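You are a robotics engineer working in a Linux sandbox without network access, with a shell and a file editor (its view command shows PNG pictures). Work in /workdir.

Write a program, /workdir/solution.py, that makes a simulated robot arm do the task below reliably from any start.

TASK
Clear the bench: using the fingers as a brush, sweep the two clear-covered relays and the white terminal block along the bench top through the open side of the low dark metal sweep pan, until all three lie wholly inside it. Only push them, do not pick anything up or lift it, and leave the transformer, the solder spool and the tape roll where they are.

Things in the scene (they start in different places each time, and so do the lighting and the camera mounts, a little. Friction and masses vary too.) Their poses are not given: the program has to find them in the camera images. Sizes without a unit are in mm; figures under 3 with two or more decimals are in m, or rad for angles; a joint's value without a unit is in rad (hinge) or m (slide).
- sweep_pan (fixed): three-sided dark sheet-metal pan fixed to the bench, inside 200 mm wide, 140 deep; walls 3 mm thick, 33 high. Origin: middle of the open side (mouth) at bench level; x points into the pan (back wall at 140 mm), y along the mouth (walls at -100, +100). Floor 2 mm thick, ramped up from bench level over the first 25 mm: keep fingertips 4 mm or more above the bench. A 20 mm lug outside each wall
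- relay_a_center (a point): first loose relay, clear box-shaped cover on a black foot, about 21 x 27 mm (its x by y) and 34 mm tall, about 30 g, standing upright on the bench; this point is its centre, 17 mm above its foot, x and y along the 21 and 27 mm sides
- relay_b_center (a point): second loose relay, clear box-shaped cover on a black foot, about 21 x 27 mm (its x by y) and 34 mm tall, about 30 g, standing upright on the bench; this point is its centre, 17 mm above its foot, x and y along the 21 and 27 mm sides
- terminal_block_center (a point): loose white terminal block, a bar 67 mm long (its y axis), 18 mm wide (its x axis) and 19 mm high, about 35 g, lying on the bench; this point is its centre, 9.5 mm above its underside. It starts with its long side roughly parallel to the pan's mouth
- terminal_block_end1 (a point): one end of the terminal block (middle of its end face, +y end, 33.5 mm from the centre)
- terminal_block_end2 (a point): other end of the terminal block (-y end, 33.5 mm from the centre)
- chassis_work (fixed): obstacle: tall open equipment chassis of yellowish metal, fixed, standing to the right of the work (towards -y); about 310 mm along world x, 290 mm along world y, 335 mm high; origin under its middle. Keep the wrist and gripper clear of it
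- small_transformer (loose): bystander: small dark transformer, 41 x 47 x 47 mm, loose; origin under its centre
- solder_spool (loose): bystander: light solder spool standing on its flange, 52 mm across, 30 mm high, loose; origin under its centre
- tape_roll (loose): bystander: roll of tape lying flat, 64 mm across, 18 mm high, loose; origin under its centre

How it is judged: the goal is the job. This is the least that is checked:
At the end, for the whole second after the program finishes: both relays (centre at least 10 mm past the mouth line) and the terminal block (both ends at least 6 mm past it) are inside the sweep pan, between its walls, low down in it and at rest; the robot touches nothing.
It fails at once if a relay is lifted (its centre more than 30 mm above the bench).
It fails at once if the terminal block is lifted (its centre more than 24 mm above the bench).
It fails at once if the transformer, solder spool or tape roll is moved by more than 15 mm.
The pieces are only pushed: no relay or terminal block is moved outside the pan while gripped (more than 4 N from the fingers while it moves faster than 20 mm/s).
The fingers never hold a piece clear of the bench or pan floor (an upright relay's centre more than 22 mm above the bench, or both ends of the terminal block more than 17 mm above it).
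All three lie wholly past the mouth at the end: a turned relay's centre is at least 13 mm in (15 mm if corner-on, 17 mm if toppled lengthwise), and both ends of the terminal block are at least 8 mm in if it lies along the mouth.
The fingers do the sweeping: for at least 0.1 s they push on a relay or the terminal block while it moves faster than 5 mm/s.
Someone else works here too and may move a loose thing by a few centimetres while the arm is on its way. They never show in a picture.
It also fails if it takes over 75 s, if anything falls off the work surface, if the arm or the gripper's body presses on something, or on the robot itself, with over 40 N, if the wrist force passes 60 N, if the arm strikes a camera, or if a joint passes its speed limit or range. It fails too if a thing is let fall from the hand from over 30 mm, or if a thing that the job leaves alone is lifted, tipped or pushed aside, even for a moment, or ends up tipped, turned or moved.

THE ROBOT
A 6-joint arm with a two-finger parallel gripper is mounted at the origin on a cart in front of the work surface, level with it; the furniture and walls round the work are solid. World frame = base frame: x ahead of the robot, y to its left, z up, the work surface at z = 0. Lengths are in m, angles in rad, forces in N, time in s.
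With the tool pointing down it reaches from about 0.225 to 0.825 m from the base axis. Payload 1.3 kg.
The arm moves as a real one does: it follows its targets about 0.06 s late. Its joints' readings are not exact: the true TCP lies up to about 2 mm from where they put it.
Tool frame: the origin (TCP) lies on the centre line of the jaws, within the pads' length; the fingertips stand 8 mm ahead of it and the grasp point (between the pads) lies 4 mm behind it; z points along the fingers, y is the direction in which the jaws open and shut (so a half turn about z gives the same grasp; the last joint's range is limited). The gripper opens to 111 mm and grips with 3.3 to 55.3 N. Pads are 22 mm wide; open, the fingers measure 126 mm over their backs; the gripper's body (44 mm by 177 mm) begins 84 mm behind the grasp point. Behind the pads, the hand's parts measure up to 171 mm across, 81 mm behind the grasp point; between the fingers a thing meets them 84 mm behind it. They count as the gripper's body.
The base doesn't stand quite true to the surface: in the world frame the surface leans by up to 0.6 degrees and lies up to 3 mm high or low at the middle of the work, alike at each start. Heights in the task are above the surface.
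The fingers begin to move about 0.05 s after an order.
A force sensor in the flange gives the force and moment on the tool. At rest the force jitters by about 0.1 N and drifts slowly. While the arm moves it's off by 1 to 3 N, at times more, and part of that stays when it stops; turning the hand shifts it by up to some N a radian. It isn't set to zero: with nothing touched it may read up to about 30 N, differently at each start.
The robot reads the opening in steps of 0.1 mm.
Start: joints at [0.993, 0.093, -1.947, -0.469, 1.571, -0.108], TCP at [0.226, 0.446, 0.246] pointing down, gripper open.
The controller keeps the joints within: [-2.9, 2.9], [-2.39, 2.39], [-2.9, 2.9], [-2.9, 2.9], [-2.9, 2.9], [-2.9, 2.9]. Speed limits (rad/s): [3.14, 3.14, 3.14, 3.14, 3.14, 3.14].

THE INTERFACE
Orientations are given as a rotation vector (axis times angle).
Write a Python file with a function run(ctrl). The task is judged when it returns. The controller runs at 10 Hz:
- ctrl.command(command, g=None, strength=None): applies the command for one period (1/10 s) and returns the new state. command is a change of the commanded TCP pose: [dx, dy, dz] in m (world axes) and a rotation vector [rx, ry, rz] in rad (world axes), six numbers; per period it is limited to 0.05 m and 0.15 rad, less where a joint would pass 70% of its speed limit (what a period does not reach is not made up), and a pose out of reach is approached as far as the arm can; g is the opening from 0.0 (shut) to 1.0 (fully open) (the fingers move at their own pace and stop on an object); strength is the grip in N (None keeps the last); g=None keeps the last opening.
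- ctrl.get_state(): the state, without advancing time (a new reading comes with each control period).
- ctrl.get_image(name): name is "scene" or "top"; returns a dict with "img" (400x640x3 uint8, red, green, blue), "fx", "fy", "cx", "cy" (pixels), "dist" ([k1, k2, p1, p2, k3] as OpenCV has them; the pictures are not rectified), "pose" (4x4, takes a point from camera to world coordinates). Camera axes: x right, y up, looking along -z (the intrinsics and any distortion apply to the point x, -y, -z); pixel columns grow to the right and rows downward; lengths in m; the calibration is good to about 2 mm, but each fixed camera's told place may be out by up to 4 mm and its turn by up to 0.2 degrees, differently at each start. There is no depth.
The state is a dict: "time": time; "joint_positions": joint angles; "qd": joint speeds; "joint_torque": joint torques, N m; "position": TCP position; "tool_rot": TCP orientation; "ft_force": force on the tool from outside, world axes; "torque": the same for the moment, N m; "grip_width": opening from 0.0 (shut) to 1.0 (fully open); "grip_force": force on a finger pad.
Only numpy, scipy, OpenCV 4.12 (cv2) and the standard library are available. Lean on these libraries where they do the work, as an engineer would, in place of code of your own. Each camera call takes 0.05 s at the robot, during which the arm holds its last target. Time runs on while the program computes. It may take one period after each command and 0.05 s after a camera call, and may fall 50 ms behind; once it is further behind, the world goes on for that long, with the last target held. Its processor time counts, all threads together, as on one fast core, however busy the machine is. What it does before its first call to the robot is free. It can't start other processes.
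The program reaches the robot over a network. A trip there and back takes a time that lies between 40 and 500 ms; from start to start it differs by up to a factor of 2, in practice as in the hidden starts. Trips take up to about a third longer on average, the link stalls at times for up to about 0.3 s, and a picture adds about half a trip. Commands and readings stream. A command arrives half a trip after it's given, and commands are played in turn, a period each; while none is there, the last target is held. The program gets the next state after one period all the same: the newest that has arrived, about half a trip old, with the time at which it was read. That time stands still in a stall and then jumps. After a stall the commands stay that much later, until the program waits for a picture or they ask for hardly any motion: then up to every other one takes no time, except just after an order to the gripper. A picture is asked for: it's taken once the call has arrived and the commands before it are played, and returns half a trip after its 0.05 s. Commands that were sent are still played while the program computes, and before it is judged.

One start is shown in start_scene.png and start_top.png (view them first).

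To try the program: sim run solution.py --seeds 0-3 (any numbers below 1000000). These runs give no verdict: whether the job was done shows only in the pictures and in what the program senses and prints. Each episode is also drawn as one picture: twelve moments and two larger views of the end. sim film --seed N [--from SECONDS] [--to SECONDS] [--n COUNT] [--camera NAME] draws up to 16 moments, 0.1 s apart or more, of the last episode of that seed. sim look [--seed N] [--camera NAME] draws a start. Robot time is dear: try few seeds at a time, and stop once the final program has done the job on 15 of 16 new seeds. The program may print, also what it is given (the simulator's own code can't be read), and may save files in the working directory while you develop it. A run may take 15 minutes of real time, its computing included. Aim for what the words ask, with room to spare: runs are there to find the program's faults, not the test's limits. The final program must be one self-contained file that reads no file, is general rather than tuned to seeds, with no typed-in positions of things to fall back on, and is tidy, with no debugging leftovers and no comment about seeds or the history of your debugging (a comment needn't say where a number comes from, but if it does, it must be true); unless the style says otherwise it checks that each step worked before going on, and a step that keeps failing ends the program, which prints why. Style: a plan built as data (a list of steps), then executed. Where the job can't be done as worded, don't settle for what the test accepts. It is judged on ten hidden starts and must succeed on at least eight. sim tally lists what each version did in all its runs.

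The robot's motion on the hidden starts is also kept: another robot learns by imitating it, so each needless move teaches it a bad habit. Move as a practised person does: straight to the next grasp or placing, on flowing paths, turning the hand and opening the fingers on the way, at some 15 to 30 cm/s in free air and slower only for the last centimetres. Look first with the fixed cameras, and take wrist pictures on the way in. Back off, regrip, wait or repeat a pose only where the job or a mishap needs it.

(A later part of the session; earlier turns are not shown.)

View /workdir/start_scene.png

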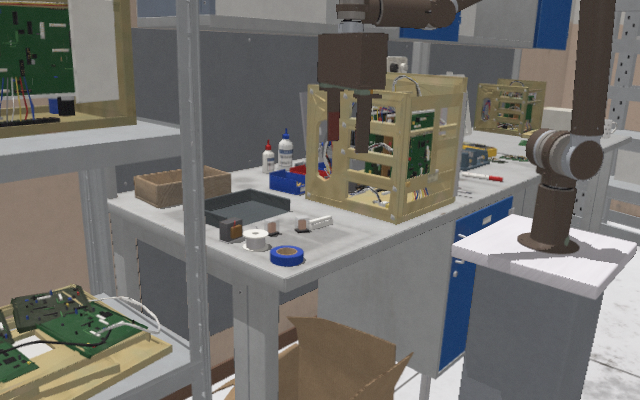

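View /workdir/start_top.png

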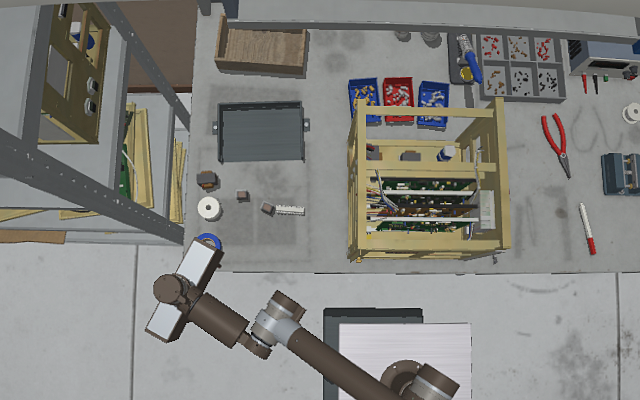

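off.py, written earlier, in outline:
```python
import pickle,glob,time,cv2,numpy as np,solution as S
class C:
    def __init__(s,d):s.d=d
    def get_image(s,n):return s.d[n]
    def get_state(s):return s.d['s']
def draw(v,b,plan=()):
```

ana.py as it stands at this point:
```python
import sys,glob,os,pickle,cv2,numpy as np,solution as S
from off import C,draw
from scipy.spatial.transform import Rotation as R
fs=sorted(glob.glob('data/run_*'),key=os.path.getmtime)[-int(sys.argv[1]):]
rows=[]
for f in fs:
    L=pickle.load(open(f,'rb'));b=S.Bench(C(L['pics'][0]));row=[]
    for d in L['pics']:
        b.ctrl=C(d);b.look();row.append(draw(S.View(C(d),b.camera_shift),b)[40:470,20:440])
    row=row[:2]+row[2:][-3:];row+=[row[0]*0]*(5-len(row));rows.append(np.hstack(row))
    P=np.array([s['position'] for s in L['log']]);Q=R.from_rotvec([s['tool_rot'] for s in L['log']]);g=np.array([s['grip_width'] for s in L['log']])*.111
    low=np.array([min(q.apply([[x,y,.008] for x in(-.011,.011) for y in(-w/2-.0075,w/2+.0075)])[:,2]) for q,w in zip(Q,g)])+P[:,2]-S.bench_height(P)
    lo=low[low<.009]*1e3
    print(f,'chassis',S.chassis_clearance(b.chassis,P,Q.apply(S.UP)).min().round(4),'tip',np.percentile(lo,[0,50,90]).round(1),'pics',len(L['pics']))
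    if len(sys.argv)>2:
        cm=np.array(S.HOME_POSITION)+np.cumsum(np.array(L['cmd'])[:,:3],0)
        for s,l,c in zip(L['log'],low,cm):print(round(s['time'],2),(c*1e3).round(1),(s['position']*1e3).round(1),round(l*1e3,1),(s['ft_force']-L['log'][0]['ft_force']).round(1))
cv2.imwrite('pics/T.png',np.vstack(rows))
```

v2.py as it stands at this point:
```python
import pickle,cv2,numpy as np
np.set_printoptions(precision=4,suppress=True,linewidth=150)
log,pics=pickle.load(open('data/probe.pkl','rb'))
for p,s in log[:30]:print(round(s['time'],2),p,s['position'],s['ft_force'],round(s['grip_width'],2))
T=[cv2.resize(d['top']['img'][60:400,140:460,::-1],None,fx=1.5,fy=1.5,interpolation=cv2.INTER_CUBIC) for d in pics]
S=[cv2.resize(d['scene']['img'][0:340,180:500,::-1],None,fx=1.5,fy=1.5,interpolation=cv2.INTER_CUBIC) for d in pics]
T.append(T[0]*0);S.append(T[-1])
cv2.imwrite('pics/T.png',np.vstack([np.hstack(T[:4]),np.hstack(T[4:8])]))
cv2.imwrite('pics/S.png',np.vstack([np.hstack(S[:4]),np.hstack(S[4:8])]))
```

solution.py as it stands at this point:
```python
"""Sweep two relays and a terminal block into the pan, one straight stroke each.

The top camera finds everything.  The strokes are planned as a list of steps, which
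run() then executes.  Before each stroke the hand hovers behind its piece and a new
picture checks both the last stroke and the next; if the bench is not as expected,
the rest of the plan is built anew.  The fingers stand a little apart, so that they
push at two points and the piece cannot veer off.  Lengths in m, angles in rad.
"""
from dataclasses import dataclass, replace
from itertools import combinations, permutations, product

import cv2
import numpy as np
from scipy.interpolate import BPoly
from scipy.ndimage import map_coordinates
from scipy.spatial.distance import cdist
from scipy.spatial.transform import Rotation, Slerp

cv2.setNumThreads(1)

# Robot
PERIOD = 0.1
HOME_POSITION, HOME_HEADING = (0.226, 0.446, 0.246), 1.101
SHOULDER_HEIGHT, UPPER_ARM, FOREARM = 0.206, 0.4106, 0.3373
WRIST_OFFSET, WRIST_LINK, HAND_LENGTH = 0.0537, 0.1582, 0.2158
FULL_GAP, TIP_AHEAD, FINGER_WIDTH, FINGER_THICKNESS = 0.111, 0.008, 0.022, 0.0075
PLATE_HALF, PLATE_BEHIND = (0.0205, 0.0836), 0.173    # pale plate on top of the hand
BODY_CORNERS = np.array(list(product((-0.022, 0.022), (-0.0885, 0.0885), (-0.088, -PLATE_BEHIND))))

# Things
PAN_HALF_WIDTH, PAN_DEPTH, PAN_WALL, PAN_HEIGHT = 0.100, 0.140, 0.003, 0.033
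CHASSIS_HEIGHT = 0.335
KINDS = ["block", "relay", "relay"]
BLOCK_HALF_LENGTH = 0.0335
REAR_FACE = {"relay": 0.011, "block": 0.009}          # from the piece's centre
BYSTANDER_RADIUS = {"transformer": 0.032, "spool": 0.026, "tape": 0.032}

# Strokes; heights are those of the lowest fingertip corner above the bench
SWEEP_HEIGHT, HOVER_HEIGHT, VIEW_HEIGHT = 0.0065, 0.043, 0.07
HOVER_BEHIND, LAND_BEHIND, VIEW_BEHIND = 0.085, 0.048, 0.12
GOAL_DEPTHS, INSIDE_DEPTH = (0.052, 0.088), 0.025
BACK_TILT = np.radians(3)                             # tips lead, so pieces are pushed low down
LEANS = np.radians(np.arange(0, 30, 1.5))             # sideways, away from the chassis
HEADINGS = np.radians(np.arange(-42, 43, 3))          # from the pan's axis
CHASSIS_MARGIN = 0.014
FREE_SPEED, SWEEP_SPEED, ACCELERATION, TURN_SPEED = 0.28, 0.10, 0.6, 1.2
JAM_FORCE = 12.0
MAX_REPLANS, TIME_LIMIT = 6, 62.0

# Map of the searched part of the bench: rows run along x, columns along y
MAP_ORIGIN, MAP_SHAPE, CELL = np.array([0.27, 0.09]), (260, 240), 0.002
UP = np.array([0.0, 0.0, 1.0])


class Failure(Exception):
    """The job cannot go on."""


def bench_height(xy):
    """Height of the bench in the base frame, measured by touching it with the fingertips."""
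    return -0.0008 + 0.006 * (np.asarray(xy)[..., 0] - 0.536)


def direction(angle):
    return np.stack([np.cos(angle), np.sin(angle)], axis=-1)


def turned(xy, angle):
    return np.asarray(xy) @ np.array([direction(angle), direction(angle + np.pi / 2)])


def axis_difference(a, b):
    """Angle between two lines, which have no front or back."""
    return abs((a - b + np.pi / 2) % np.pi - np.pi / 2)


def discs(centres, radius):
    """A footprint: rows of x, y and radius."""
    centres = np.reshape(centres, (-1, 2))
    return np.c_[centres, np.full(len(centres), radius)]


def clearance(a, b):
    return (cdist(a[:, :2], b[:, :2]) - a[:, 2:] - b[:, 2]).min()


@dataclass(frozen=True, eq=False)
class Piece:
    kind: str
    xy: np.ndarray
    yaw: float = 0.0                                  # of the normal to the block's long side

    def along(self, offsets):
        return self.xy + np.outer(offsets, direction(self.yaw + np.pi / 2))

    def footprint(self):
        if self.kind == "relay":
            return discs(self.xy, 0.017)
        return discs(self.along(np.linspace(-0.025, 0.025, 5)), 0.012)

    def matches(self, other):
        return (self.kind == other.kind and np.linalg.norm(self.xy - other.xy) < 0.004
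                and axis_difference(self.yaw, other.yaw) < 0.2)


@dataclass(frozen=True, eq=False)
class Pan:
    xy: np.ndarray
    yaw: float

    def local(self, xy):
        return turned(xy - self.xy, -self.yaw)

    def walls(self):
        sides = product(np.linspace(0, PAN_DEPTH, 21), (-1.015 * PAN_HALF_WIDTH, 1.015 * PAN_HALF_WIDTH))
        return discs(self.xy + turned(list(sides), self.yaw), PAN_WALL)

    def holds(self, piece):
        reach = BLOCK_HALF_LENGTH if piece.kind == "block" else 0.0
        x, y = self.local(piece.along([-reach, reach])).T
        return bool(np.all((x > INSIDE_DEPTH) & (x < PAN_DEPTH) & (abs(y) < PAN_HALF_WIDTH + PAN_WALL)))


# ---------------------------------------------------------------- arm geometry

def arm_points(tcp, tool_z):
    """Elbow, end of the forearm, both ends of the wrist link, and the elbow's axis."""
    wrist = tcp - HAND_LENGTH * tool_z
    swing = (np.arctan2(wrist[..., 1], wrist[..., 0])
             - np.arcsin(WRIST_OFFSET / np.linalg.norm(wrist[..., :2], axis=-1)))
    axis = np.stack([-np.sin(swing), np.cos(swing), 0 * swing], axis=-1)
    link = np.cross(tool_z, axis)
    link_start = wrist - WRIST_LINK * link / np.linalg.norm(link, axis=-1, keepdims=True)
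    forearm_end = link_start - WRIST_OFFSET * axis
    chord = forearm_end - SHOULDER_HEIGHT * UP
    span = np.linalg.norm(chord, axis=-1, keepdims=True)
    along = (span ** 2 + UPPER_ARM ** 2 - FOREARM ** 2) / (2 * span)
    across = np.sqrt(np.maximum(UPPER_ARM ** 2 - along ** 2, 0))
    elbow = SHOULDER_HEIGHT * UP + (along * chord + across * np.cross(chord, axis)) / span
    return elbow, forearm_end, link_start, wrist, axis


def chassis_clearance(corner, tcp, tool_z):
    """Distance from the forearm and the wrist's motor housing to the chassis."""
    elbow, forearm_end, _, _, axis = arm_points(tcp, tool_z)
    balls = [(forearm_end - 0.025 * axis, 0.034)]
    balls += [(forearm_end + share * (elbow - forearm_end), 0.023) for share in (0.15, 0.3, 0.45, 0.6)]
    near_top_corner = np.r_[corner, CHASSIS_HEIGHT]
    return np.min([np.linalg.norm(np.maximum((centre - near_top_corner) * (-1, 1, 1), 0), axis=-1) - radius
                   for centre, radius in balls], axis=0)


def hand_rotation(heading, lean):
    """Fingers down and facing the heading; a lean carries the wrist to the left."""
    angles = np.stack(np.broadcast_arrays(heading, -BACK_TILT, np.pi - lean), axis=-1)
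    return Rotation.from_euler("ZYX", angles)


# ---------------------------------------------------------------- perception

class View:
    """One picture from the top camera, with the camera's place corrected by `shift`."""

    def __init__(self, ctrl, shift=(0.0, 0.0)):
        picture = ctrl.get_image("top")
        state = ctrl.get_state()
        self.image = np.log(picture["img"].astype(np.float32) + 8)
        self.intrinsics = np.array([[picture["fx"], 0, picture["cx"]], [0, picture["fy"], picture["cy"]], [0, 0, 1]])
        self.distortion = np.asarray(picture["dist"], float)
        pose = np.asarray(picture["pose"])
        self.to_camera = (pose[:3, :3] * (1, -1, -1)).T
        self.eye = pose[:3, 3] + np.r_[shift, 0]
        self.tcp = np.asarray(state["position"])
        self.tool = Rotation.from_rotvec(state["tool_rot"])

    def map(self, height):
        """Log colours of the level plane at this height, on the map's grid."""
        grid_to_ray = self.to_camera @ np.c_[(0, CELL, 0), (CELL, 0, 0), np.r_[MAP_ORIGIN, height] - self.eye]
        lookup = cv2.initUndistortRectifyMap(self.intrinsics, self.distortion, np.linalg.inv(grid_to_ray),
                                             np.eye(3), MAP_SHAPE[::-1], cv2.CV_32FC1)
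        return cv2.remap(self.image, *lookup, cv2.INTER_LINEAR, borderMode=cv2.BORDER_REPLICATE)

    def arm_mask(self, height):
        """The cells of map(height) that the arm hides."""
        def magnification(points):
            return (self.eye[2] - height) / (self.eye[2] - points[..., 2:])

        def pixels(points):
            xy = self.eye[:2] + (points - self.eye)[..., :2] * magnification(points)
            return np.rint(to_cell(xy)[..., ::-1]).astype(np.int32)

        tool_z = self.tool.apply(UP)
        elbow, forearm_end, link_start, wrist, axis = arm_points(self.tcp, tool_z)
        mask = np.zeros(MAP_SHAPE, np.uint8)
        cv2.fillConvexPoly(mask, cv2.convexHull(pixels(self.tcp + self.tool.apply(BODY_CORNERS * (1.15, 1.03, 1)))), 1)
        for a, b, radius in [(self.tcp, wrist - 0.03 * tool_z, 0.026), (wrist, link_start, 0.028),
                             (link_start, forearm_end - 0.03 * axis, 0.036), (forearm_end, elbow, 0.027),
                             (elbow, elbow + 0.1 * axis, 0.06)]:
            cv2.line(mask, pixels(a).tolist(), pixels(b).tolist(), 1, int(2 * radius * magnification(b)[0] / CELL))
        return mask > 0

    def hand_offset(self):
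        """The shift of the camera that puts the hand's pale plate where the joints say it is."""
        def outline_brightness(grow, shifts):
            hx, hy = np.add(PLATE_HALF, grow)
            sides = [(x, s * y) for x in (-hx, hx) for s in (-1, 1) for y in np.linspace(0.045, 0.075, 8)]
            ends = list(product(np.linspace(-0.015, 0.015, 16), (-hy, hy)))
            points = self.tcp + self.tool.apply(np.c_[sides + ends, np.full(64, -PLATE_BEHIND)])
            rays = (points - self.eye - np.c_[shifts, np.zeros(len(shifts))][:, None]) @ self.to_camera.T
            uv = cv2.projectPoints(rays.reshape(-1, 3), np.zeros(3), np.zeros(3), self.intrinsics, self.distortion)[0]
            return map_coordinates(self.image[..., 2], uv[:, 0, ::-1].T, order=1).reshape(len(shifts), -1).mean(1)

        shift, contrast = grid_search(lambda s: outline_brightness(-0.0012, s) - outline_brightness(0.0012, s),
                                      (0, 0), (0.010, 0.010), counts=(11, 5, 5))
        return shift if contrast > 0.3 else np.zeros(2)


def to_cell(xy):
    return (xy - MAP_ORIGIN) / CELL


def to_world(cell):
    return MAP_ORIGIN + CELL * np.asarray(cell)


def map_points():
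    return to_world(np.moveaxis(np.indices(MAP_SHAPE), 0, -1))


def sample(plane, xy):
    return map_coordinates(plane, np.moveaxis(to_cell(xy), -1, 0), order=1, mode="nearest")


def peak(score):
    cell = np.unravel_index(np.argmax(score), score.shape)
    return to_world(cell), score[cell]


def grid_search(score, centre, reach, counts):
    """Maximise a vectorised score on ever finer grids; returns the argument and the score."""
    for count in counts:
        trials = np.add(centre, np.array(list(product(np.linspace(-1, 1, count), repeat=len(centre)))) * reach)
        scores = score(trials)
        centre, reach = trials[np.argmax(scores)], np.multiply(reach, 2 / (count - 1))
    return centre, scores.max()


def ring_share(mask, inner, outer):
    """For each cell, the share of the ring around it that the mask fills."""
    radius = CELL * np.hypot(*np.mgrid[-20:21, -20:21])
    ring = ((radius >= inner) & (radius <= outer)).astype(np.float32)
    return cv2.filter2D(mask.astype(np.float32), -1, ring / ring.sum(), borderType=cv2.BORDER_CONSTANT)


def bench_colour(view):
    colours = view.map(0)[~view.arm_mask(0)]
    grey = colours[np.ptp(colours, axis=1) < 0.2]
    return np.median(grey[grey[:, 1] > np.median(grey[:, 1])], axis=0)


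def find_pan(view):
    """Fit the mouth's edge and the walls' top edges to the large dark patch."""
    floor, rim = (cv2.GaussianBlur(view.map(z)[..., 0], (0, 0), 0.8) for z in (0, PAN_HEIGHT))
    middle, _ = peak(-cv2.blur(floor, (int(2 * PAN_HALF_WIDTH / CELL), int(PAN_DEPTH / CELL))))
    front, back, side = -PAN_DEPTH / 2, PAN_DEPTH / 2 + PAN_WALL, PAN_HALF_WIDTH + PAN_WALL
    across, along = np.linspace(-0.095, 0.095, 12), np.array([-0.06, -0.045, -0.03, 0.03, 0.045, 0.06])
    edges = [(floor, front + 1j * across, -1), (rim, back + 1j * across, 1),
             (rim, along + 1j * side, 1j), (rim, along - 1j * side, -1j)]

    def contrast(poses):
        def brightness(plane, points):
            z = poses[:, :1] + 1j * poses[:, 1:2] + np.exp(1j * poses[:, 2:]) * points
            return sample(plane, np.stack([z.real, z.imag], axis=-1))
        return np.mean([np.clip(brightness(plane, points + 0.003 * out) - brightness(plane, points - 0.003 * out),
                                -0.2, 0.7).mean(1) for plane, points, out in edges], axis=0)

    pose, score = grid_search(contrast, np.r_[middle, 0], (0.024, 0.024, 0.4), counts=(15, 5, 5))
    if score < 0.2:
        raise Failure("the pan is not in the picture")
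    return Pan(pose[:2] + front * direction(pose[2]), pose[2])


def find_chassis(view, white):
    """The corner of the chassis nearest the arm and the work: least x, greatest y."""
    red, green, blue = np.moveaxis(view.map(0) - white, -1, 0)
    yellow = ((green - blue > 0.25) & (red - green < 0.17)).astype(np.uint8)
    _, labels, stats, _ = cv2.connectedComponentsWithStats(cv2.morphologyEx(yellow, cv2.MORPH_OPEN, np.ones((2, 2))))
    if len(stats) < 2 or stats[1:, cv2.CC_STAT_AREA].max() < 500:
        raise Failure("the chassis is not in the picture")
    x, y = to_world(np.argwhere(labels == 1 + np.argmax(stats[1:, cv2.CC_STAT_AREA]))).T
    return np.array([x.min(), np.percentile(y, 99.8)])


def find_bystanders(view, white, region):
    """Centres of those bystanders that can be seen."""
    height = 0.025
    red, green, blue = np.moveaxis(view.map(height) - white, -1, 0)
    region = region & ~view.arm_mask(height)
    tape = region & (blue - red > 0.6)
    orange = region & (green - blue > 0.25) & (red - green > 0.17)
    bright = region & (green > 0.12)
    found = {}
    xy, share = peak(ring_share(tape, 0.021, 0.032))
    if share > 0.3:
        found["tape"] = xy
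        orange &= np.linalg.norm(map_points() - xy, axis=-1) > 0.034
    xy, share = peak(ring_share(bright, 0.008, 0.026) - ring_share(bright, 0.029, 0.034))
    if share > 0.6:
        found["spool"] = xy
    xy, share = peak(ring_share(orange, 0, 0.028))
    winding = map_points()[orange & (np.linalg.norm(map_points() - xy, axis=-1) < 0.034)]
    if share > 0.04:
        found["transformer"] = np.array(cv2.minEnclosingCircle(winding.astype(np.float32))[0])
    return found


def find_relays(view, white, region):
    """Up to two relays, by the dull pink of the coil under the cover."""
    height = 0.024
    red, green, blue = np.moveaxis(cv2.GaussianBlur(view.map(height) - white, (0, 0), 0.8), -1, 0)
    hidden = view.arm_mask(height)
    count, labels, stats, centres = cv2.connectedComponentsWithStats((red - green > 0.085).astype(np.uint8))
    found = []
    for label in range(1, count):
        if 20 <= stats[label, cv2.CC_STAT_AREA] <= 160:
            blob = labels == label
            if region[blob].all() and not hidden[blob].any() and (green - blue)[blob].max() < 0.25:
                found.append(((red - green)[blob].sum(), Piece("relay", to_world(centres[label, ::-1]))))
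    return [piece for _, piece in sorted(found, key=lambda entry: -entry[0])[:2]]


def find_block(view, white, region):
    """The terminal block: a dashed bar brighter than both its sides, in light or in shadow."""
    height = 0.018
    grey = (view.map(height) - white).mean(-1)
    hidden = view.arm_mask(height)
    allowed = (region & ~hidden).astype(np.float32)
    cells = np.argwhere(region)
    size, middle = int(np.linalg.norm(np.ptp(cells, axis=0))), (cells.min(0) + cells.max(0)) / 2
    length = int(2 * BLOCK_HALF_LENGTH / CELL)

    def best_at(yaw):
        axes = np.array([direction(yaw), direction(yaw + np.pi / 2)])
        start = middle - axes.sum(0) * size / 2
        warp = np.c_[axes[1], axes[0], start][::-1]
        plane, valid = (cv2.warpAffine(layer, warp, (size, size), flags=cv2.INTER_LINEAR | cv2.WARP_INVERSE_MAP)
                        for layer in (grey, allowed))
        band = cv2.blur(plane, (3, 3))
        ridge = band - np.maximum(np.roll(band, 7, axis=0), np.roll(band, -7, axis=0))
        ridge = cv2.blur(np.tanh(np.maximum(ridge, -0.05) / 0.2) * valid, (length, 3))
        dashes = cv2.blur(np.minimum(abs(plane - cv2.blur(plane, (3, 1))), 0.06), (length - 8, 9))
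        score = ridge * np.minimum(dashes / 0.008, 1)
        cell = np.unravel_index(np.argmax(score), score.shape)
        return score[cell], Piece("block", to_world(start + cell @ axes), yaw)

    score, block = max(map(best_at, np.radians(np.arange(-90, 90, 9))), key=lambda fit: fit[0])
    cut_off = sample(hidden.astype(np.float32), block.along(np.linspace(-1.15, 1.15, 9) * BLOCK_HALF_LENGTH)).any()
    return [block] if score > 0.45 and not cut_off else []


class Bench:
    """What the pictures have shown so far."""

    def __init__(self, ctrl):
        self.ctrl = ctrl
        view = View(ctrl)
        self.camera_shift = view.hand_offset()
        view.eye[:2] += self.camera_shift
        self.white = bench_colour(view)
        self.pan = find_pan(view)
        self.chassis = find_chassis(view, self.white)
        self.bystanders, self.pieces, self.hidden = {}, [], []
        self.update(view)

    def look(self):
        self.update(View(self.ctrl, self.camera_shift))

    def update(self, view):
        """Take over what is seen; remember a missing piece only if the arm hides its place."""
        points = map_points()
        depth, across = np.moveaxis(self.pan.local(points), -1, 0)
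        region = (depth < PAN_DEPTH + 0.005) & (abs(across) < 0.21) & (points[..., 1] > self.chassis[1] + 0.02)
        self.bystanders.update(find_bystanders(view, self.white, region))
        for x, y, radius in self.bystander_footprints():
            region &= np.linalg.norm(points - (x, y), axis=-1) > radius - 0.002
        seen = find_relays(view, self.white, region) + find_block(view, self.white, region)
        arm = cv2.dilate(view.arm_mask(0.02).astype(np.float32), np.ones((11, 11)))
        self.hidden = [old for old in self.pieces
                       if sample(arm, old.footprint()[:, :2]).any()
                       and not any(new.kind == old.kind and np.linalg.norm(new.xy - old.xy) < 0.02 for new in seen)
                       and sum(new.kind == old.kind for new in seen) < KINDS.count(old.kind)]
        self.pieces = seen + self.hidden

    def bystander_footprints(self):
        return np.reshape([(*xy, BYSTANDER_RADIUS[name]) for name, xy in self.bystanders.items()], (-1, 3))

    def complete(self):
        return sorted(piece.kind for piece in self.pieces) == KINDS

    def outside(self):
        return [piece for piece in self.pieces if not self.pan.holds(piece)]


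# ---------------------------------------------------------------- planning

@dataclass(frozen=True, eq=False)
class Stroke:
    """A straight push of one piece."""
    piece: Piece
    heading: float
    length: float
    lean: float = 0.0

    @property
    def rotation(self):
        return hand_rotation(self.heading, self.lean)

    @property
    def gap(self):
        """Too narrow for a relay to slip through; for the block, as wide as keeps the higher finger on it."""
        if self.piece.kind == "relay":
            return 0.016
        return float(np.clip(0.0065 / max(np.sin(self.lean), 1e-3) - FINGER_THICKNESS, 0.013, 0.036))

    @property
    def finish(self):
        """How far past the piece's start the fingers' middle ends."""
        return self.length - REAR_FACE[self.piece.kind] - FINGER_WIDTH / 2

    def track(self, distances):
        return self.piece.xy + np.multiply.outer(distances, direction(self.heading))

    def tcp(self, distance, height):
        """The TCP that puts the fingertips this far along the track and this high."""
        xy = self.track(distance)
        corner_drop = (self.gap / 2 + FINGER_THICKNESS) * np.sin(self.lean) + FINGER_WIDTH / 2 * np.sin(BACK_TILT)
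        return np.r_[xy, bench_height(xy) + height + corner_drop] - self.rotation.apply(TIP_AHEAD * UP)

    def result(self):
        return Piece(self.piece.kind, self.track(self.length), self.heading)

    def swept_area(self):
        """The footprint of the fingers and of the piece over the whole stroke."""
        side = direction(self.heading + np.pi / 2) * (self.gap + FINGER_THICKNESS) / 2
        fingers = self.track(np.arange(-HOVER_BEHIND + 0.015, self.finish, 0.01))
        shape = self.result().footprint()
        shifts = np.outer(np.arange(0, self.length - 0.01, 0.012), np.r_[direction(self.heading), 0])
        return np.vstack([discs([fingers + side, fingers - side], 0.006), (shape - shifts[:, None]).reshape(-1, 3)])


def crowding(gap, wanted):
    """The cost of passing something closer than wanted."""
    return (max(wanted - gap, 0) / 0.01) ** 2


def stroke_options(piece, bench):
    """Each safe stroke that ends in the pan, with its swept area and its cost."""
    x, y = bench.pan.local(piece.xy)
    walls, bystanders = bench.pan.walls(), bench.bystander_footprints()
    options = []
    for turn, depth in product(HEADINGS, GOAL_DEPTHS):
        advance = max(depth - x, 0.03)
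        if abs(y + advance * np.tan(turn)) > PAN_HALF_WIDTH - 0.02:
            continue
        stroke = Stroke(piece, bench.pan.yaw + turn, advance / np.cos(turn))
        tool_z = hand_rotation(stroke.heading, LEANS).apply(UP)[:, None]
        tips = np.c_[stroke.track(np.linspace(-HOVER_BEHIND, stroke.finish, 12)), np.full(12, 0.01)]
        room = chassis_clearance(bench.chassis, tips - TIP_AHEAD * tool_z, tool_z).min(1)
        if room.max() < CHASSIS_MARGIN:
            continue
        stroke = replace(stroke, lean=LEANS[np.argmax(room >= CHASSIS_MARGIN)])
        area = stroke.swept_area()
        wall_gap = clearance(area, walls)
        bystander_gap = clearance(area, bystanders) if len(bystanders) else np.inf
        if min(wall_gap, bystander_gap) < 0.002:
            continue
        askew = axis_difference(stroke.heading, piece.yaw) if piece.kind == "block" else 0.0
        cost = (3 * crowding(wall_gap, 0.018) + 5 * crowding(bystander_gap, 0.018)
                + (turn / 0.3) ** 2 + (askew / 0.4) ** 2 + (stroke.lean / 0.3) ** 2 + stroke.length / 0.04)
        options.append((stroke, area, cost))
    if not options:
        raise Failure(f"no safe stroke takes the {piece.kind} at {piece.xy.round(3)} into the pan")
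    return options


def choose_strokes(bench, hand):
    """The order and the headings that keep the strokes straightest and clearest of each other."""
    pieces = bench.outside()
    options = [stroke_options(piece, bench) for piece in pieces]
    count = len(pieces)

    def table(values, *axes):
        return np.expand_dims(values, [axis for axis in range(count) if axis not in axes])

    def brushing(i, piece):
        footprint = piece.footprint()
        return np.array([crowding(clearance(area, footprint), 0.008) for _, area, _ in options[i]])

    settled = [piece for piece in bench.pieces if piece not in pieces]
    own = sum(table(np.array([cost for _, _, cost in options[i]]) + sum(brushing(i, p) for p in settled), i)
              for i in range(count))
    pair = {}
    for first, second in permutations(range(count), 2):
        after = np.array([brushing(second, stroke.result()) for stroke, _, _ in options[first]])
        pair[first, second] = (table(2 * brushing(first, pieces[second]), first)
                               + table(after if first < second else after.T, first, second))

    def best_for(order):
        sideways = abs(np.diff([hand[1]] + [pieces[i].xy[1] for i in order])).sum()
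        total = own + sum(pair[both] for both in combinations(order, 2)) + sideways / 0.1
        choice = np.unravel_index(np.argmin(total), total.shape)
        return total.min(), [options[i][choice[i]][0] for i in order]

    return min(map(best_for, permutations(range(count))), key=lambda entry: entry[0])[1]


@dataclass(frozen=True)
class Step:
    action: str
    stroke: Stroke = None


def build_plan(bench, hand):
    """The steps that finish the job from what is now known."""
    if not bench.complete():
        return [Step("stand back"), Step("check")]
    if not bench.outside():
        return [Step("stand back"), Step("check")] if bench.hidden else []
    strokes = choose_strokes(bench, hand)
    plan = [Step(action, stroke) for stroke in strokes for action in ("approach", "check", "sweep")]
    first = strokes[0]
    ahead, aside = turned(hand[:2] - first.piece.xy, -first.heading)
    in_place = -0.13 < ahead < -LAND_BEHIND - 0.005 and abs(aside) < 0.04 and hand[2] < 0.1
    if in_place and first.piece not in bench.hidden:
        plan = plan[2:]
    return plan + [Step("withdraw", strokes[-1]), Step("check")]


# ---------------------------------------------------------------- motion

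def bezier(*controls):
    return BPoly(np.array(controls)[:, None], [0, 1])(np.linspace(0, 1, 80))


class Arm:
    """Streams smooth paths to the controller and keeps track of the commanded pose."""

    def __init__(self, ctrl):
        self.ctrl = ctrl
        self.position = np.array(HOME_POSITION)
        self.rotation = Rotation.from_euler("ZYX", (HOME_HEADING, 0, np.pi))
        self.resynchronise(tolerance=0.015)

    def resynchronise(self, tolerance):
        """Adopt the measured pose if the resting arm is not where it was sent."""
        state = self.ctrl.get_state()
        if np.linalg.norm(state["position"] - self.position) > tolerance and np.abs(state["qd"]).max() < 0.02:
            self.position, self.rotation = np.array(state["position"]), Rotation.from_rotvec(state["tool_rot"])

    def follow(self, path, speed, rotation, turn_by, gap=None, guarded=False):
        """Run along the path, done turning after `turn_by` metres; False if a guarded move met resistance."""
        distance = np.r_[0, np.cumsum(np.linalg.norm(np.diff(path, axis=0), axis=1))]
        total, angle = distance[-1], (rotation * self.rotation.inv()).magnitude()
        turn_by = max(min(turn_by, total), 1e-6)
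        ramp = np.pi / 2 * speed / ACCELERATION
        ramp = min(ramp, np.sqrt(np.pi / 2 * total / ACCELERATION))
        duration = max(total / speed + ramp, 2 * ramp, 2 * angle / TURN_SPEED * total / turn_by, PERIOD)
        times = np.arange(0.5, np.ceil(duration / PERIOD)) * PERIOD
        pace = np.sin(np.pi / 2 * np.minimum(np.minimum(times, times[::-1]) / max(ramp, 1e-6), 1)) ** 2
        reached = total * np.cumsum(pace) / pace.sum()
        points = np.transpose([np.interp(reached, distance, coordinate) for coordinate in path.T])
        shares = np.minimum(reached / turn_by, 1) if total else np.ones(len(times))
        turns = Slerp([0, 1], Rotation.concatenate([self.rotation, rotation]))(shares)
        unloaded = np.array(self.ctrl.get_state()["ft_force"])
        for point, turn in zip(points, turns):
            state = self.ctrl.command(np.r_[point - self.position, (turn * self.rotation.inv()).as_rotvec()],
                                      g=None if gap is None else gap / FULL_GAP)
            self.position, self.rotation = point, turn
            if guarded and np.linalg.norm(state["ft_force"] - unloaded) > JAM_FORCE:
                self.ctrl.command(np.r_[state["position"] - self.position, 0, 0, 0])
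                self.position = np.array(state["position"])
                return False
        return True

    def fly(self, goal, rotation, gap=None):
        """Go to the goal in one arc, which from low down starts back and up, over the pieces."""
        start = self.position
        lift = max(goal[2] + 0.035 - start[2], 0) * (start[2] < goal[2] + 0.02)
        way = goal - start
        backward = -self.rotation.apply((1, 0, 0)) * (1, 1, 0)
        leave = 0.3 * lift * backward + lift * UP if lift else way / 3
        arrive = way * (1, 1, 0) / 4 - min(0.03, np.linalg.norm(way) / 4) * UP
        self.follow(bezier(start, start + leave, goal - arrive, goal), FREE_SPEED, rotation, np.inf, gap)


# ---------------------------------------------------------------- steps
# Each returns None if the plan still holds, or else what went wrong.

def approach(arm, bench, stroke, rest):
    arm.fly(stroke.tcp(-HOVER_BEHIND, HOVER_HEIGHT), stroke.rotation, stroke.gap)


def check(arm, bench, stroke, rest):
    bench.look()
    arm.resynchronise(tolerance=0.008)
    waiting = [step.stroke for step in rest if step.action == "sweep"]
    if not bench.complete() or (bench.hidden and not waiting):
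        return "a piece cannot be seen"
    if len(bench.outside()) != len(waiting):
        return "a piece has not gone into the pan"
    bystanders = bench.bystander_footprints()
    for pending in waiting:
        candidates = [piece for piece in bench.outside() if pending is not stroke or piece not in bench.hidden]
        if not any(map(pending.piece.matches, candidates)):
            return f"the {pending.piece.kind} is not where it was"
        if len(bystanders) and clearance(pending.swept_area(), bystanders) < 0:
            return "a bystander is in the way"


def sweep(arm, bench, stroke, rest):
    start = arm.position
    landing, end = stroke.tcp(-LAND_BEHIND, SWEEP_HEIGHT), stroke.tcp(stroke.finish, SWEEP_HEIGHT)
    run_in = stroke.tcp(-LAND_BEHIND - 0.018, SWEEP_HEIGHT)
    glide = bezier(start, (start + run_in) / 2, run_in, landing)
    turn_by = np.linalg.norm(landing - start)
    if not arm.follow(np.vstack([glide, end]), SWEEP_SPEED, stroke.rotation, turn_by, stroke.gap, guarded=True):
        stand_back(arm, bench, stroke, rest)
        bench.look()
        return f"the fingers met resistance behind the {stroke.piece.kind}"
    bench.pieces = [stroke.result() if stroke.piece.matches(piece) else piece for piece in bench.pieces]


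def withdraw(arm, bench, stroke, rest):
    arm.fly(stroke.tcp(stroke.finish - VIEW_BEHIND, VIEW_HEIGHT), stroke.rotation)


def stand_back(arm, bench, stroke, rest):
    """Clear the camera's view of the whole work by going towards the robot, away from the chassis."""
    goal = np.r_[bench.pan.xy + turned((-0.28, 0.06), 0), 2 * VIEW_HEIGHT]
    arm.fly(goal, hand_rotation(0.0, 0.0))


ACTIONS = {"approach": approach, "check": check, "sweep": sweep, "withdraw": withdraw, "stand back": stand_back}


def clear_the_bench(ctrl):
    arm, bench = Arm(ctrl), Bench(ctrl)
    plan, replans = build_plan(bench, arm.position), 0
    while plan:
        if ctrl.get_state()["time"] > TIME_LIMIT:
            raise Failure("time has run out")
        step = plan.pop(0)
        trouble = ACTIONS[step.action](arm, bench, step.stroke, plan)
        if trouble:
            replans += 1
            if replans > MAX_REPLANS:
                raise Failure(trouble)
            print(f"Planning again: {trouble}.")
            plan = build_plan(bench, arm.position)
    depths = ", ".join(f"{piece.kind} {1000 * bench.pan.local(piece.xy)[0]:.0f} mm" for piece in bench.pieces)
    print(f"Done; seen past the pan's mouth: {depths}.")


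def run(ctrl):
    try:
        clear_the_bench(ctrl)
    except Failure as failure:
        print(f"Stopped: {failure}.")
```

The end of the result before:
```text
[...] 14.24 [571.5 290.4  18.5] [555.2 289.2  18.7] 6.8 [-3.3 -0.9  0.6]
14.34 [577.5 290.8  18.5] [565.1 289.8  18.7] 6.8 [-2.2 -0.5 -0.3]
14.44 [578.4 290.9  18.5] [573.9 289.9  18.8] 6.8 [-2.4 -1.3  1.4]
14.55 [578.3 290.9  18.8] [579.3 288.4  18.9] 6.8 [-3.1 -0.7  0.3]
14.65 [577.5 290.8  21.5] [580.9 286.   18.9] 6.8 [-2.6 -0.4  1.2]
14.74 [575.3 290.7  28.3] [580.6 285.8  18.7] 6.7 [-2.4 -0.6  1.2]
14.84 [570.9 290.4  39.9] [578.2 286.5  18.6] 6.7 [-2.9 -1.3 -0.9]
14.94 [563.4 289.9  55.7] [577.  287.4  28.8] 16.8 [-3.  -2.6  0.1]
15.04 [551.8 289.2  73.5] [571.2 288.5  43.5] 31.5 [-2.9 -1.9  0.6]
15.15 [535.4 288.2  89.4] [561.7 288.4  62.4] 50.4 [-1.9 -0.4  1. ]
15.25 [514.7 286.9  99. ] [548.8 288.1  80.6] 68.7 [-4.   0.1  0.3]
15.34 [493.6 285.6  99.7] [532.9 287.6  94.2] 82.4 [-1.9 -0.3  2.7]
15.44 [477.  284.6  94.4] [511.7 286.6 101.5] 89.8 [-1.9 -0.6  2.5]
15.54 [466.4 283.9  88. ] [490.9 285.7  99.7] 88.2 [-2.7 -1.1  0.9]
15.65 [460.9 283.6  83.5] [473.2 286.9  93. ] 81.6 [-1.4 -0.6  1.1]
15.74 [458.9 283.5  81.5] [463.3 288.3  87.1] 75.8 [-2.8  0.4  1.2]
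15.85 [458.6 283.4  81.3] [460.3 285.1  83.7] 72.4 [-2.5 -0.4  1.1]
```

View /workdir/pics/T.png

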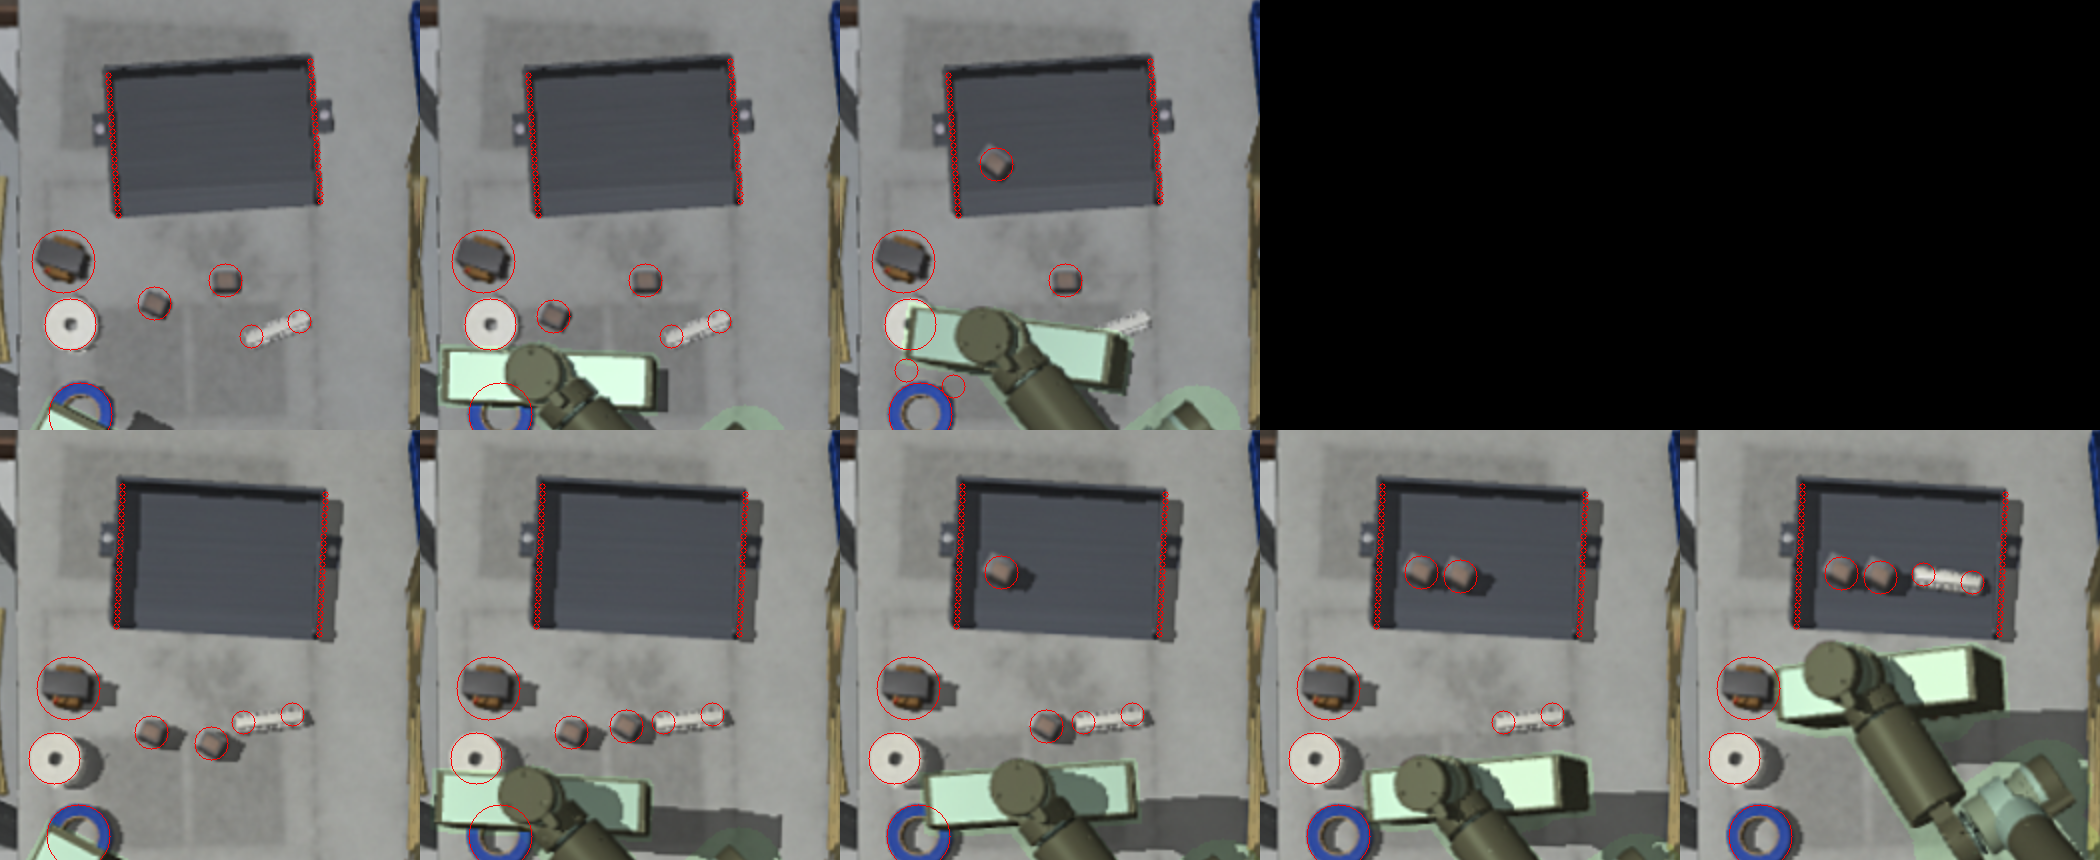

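```bash
cd /workdir; python3 - <<'E'
s=open('solution.py').read()
s=s.replace("""        ridge = cv2.blur(np.tanh(np.maximum(ridge, -0.05) / 0.2) * valid, (length, 3))
        dashes = cv2.blur(np.minimum(abs(plane - cv2.blur(plane, (3, 1))), 0.06), (length - 8, 9))
""","""        valid = cv2.erode(valid, np.ones((13, 1)))
        ridge = cv2.blur(np.tanh(np.maximum(ridge, -0.05) / 0.2) * valid, (length, 3))
        dashes = cv2.blur(np.minimum(abs(plane - cv2.blur(plane, (3, 1))), 0.06) * valid, (length - 8, 9))
""")
s=s.replace("""        ramp = np.pi / 2 * speed / ACCELERATION
        ramp = min(ramp, np.sqrt(np.pi / 2 * total / ACCELERATION))
""","""        ramp = max(np.pi / 2 * speed / ACCELERATION, SHORTEST_RAMP)
        ramp = min(ramp, max(np.sqrt(np.pi / 2 * total / ACCELERATION), SHORTEST_RAMP))
""").replace("/ max(ramp, 1e-6), 1)","/ ramp, 1)").replace("total / turn_by, PERIOD)","total / turn_by)")
s=s.replace("FREE_SPEED, SWEEP_SPEED, ACCELERATION, TURN_SPEED = 0.28, 0.10, 0.6, 1.2","FREE_SPEED, SWEEP_SPEED, TURN_SPEED = 0.28, 0.12, 1.2\nACCELERATION, SHORTEST_RAMP = 0.6, 0.55")
s=s.replace("= 0.0065, 0.043, 0.07","= 0.006, 0.043, 0.06")
open('solution.py','w').write(s)
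E
cat > sc.py <<'E'
import glob,pickle,numpy as np,types,sys
from off import C
src=open('solution.py').read().replace("    cut_off =","    LOG.append((round(float(score),2),block.xy.round(3).tolist()))\n    cut_off =")
S=types.ModuleType('S2');sys.modules['S2']=S;S.LOG=[];exec(src,S.__dict__)
sets=[pickle.load(open(f,'rb'))['pics'] for f in sorted(glob.glob('data/run_*'))]+[pickle.load(open('data/probe.pkl','rb'))[1]]+[[pickle.load(open(f,'rb'))] for f in glob.glob('data/cap*')]
for p in sets:
    b=S.Bench(C(p[0]))
    for d in p[1:]:b.ctrl=C(d);b.look()
    print(S.LOG);S.LOG.clear()
E
python3 sc.py; cat solution.py wrap.txt > dev.py; sim run dev.py --seeds 3-6; python3 ana.py 4
```

View /workdir/pics/T.png

```text
[(0.83, [0.461, 0.281]), (0.81, [0.461, 0.281]), (0.81, [0.461, 0.281]), (0.83, [0.461, 0.281]), (1.0, [0.601, 0.281])]
[(0.9, [0.42, 0.273]), (0.9, [0.42, 0.273]), (0.36, [0.592, 0.383])]
[(0.83, [0.461, 0.281]), (0.81, [0.461, 0.281]), (0.81, [0.461, 0.281]), (0.81, [0.461, 0.281]), (0.44, [0.425, 0.362]), (0.44, [0.425, 0.362]), (0.44, [0.537, 0.244])]
[(0.82, [0.478, 0.335])]
[(0.83, [0.461, 0.281])]
[(0.85, [0.482, 0.285])]
[(0.61, [0.446, 0.404])]
[(0.9, [0.42, 0.273])]
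[(0.93, [0.456, 0.323])]
seed 3: ran (18.11 s, 0.48 s of it while the program computed)
  peaks (forces smoothed over 0.04 s; joint_speed as a share of its limit): {'wrist_N': 1.65, 'joint_speed': 0.25}; upsets: ['relay_a was moved 25 mm at 1.1 s']
  printed:
    0.3 [('relay', [0.445, 0.394], [-2.0, 0.0], [52.0, 56.0]), ('relay', [0.468, 0.323], [-8.0, 7.0], [88.0, -36.0]), ('block', [0.42, 0.273], [7.0, 21.0], [52.0, -38.0])]
    Planning again: the relay is not where it was.
    2.6 [('relay', [0.432, 0.415], [-8.0, 0.0], [52.0, 60.0]), ('relay', [0.468, 0.323], [-8.0, 7.0], [88.0, -36.0]), ('block', [0.42, 0.273], [7.0, 21.0], [52.0, -38.0])]
    Done; seen past the pan's mouth: relay 87 mm, relay 48 mm, block 50 mm.
    [('relay', [87.0, -43.0]), ('relay', [48.0, 61.0]), ('block', [50.0, -50.0])]
    file 240971
seed 4: ran (17.91 s, 0.41 s of it while the program computed)
  peaks (forces smoothed over 0.04 s; joint_speed as a share of its limit): {'wrist_N': 1.51, 'joint_speed': 0.25}
  printed:
    0.3 [('relay', [0.443, 0.4], [-0.0, 0.0], [52.0, 65.0]), ('block', [0.478, 0.335], [-0.0, 3.0], [52.0, 0.0]), ('relay', [0.456, 0.271], [-0.0, 20.0], [52.0, -64.0])]
    Done; seen past the pan's mouth: relay 49 mm, relay 48 mm, block 53 mm.
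    [('relay', [49.0, 61.0]), ('relay', [48.0, -66.0]), ('block', [53.0, -4.0])]
    file 242845
seed 5: ran (18.58 s, 0.38 s of it while the program computed)
  peaks (forces smoothed over 0.04 s; joint_speed as a share of its limit): {'wrist_N': 1.38, 'joint_speed': 0.26}
  printed:
    0.3 [('block', [0.446, 0.404], [-4.0, 0.0], [52.0, 45.0]), ('relay', [0.416, 0.345], [-4.0, 0.0], [52.0, -15.0]), ('relay', [0.416, 0.271], [5.0, 21.0], [52.0, -58.0])]
    Done; seen past the pan's mouth: relay 50 mm, relay 51 mm, block 52 mm.
    [('relay', [50.0, -59.0]), ('relay', [51.0, -19.0]), ('block', [52.0, 39.0])]
    file 216521
seed 6: ran (17.2 s, 0.38 s of it while the program computed)
  peaks (forces smoothed over 0.04 s; joint_speed as a share of its limit): {'wrist_N': 1.27, 'joint_speed': 0.26}
  printed:
    0.3 [('relay', [0.415, 0.404], [1.0, 0.0], [52.0, 72.0]), ('block', [0.49, 0.278], [10.0, 14.0], [52.0, -36.0]), ('relay', [0.466, 0.324], [13.0, 2.0], [52.0, 23.0])]
    Done; seen past the pan's mouth: relay 55 mm, relay 51 mm, block 53 mm.
    [('relay', [55.0, 62.0]), ('relay', [51.0, 20.0]), ('block', [53.0, -43.0])]
    file 225187
seed 3 drawn, picture: /workdir/pics/film_14_3.png
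seed 4 drawn, picture: /workdir/pics/film_14_4.png
seed 5 drawn, picture: /workdir/pics/film_14_5.png
seed 6 drawn, picture: /workdir/pics/film_14_6.png
4 run
data/run_240971.pkl chassis 0.0117 tip [5.3 6.3 6.7] pics 5
data/run_242845.pkl chassis 0.0151 tip [5.6 6.3 6.8] pics 5
data/run_216521.pkl chassis 0.012 tip [5.4 6.3 6.9] pics 5
data/run_225187.pkl chassis 0.0162 tip [5.1 6.3 7.2] pics 5
```

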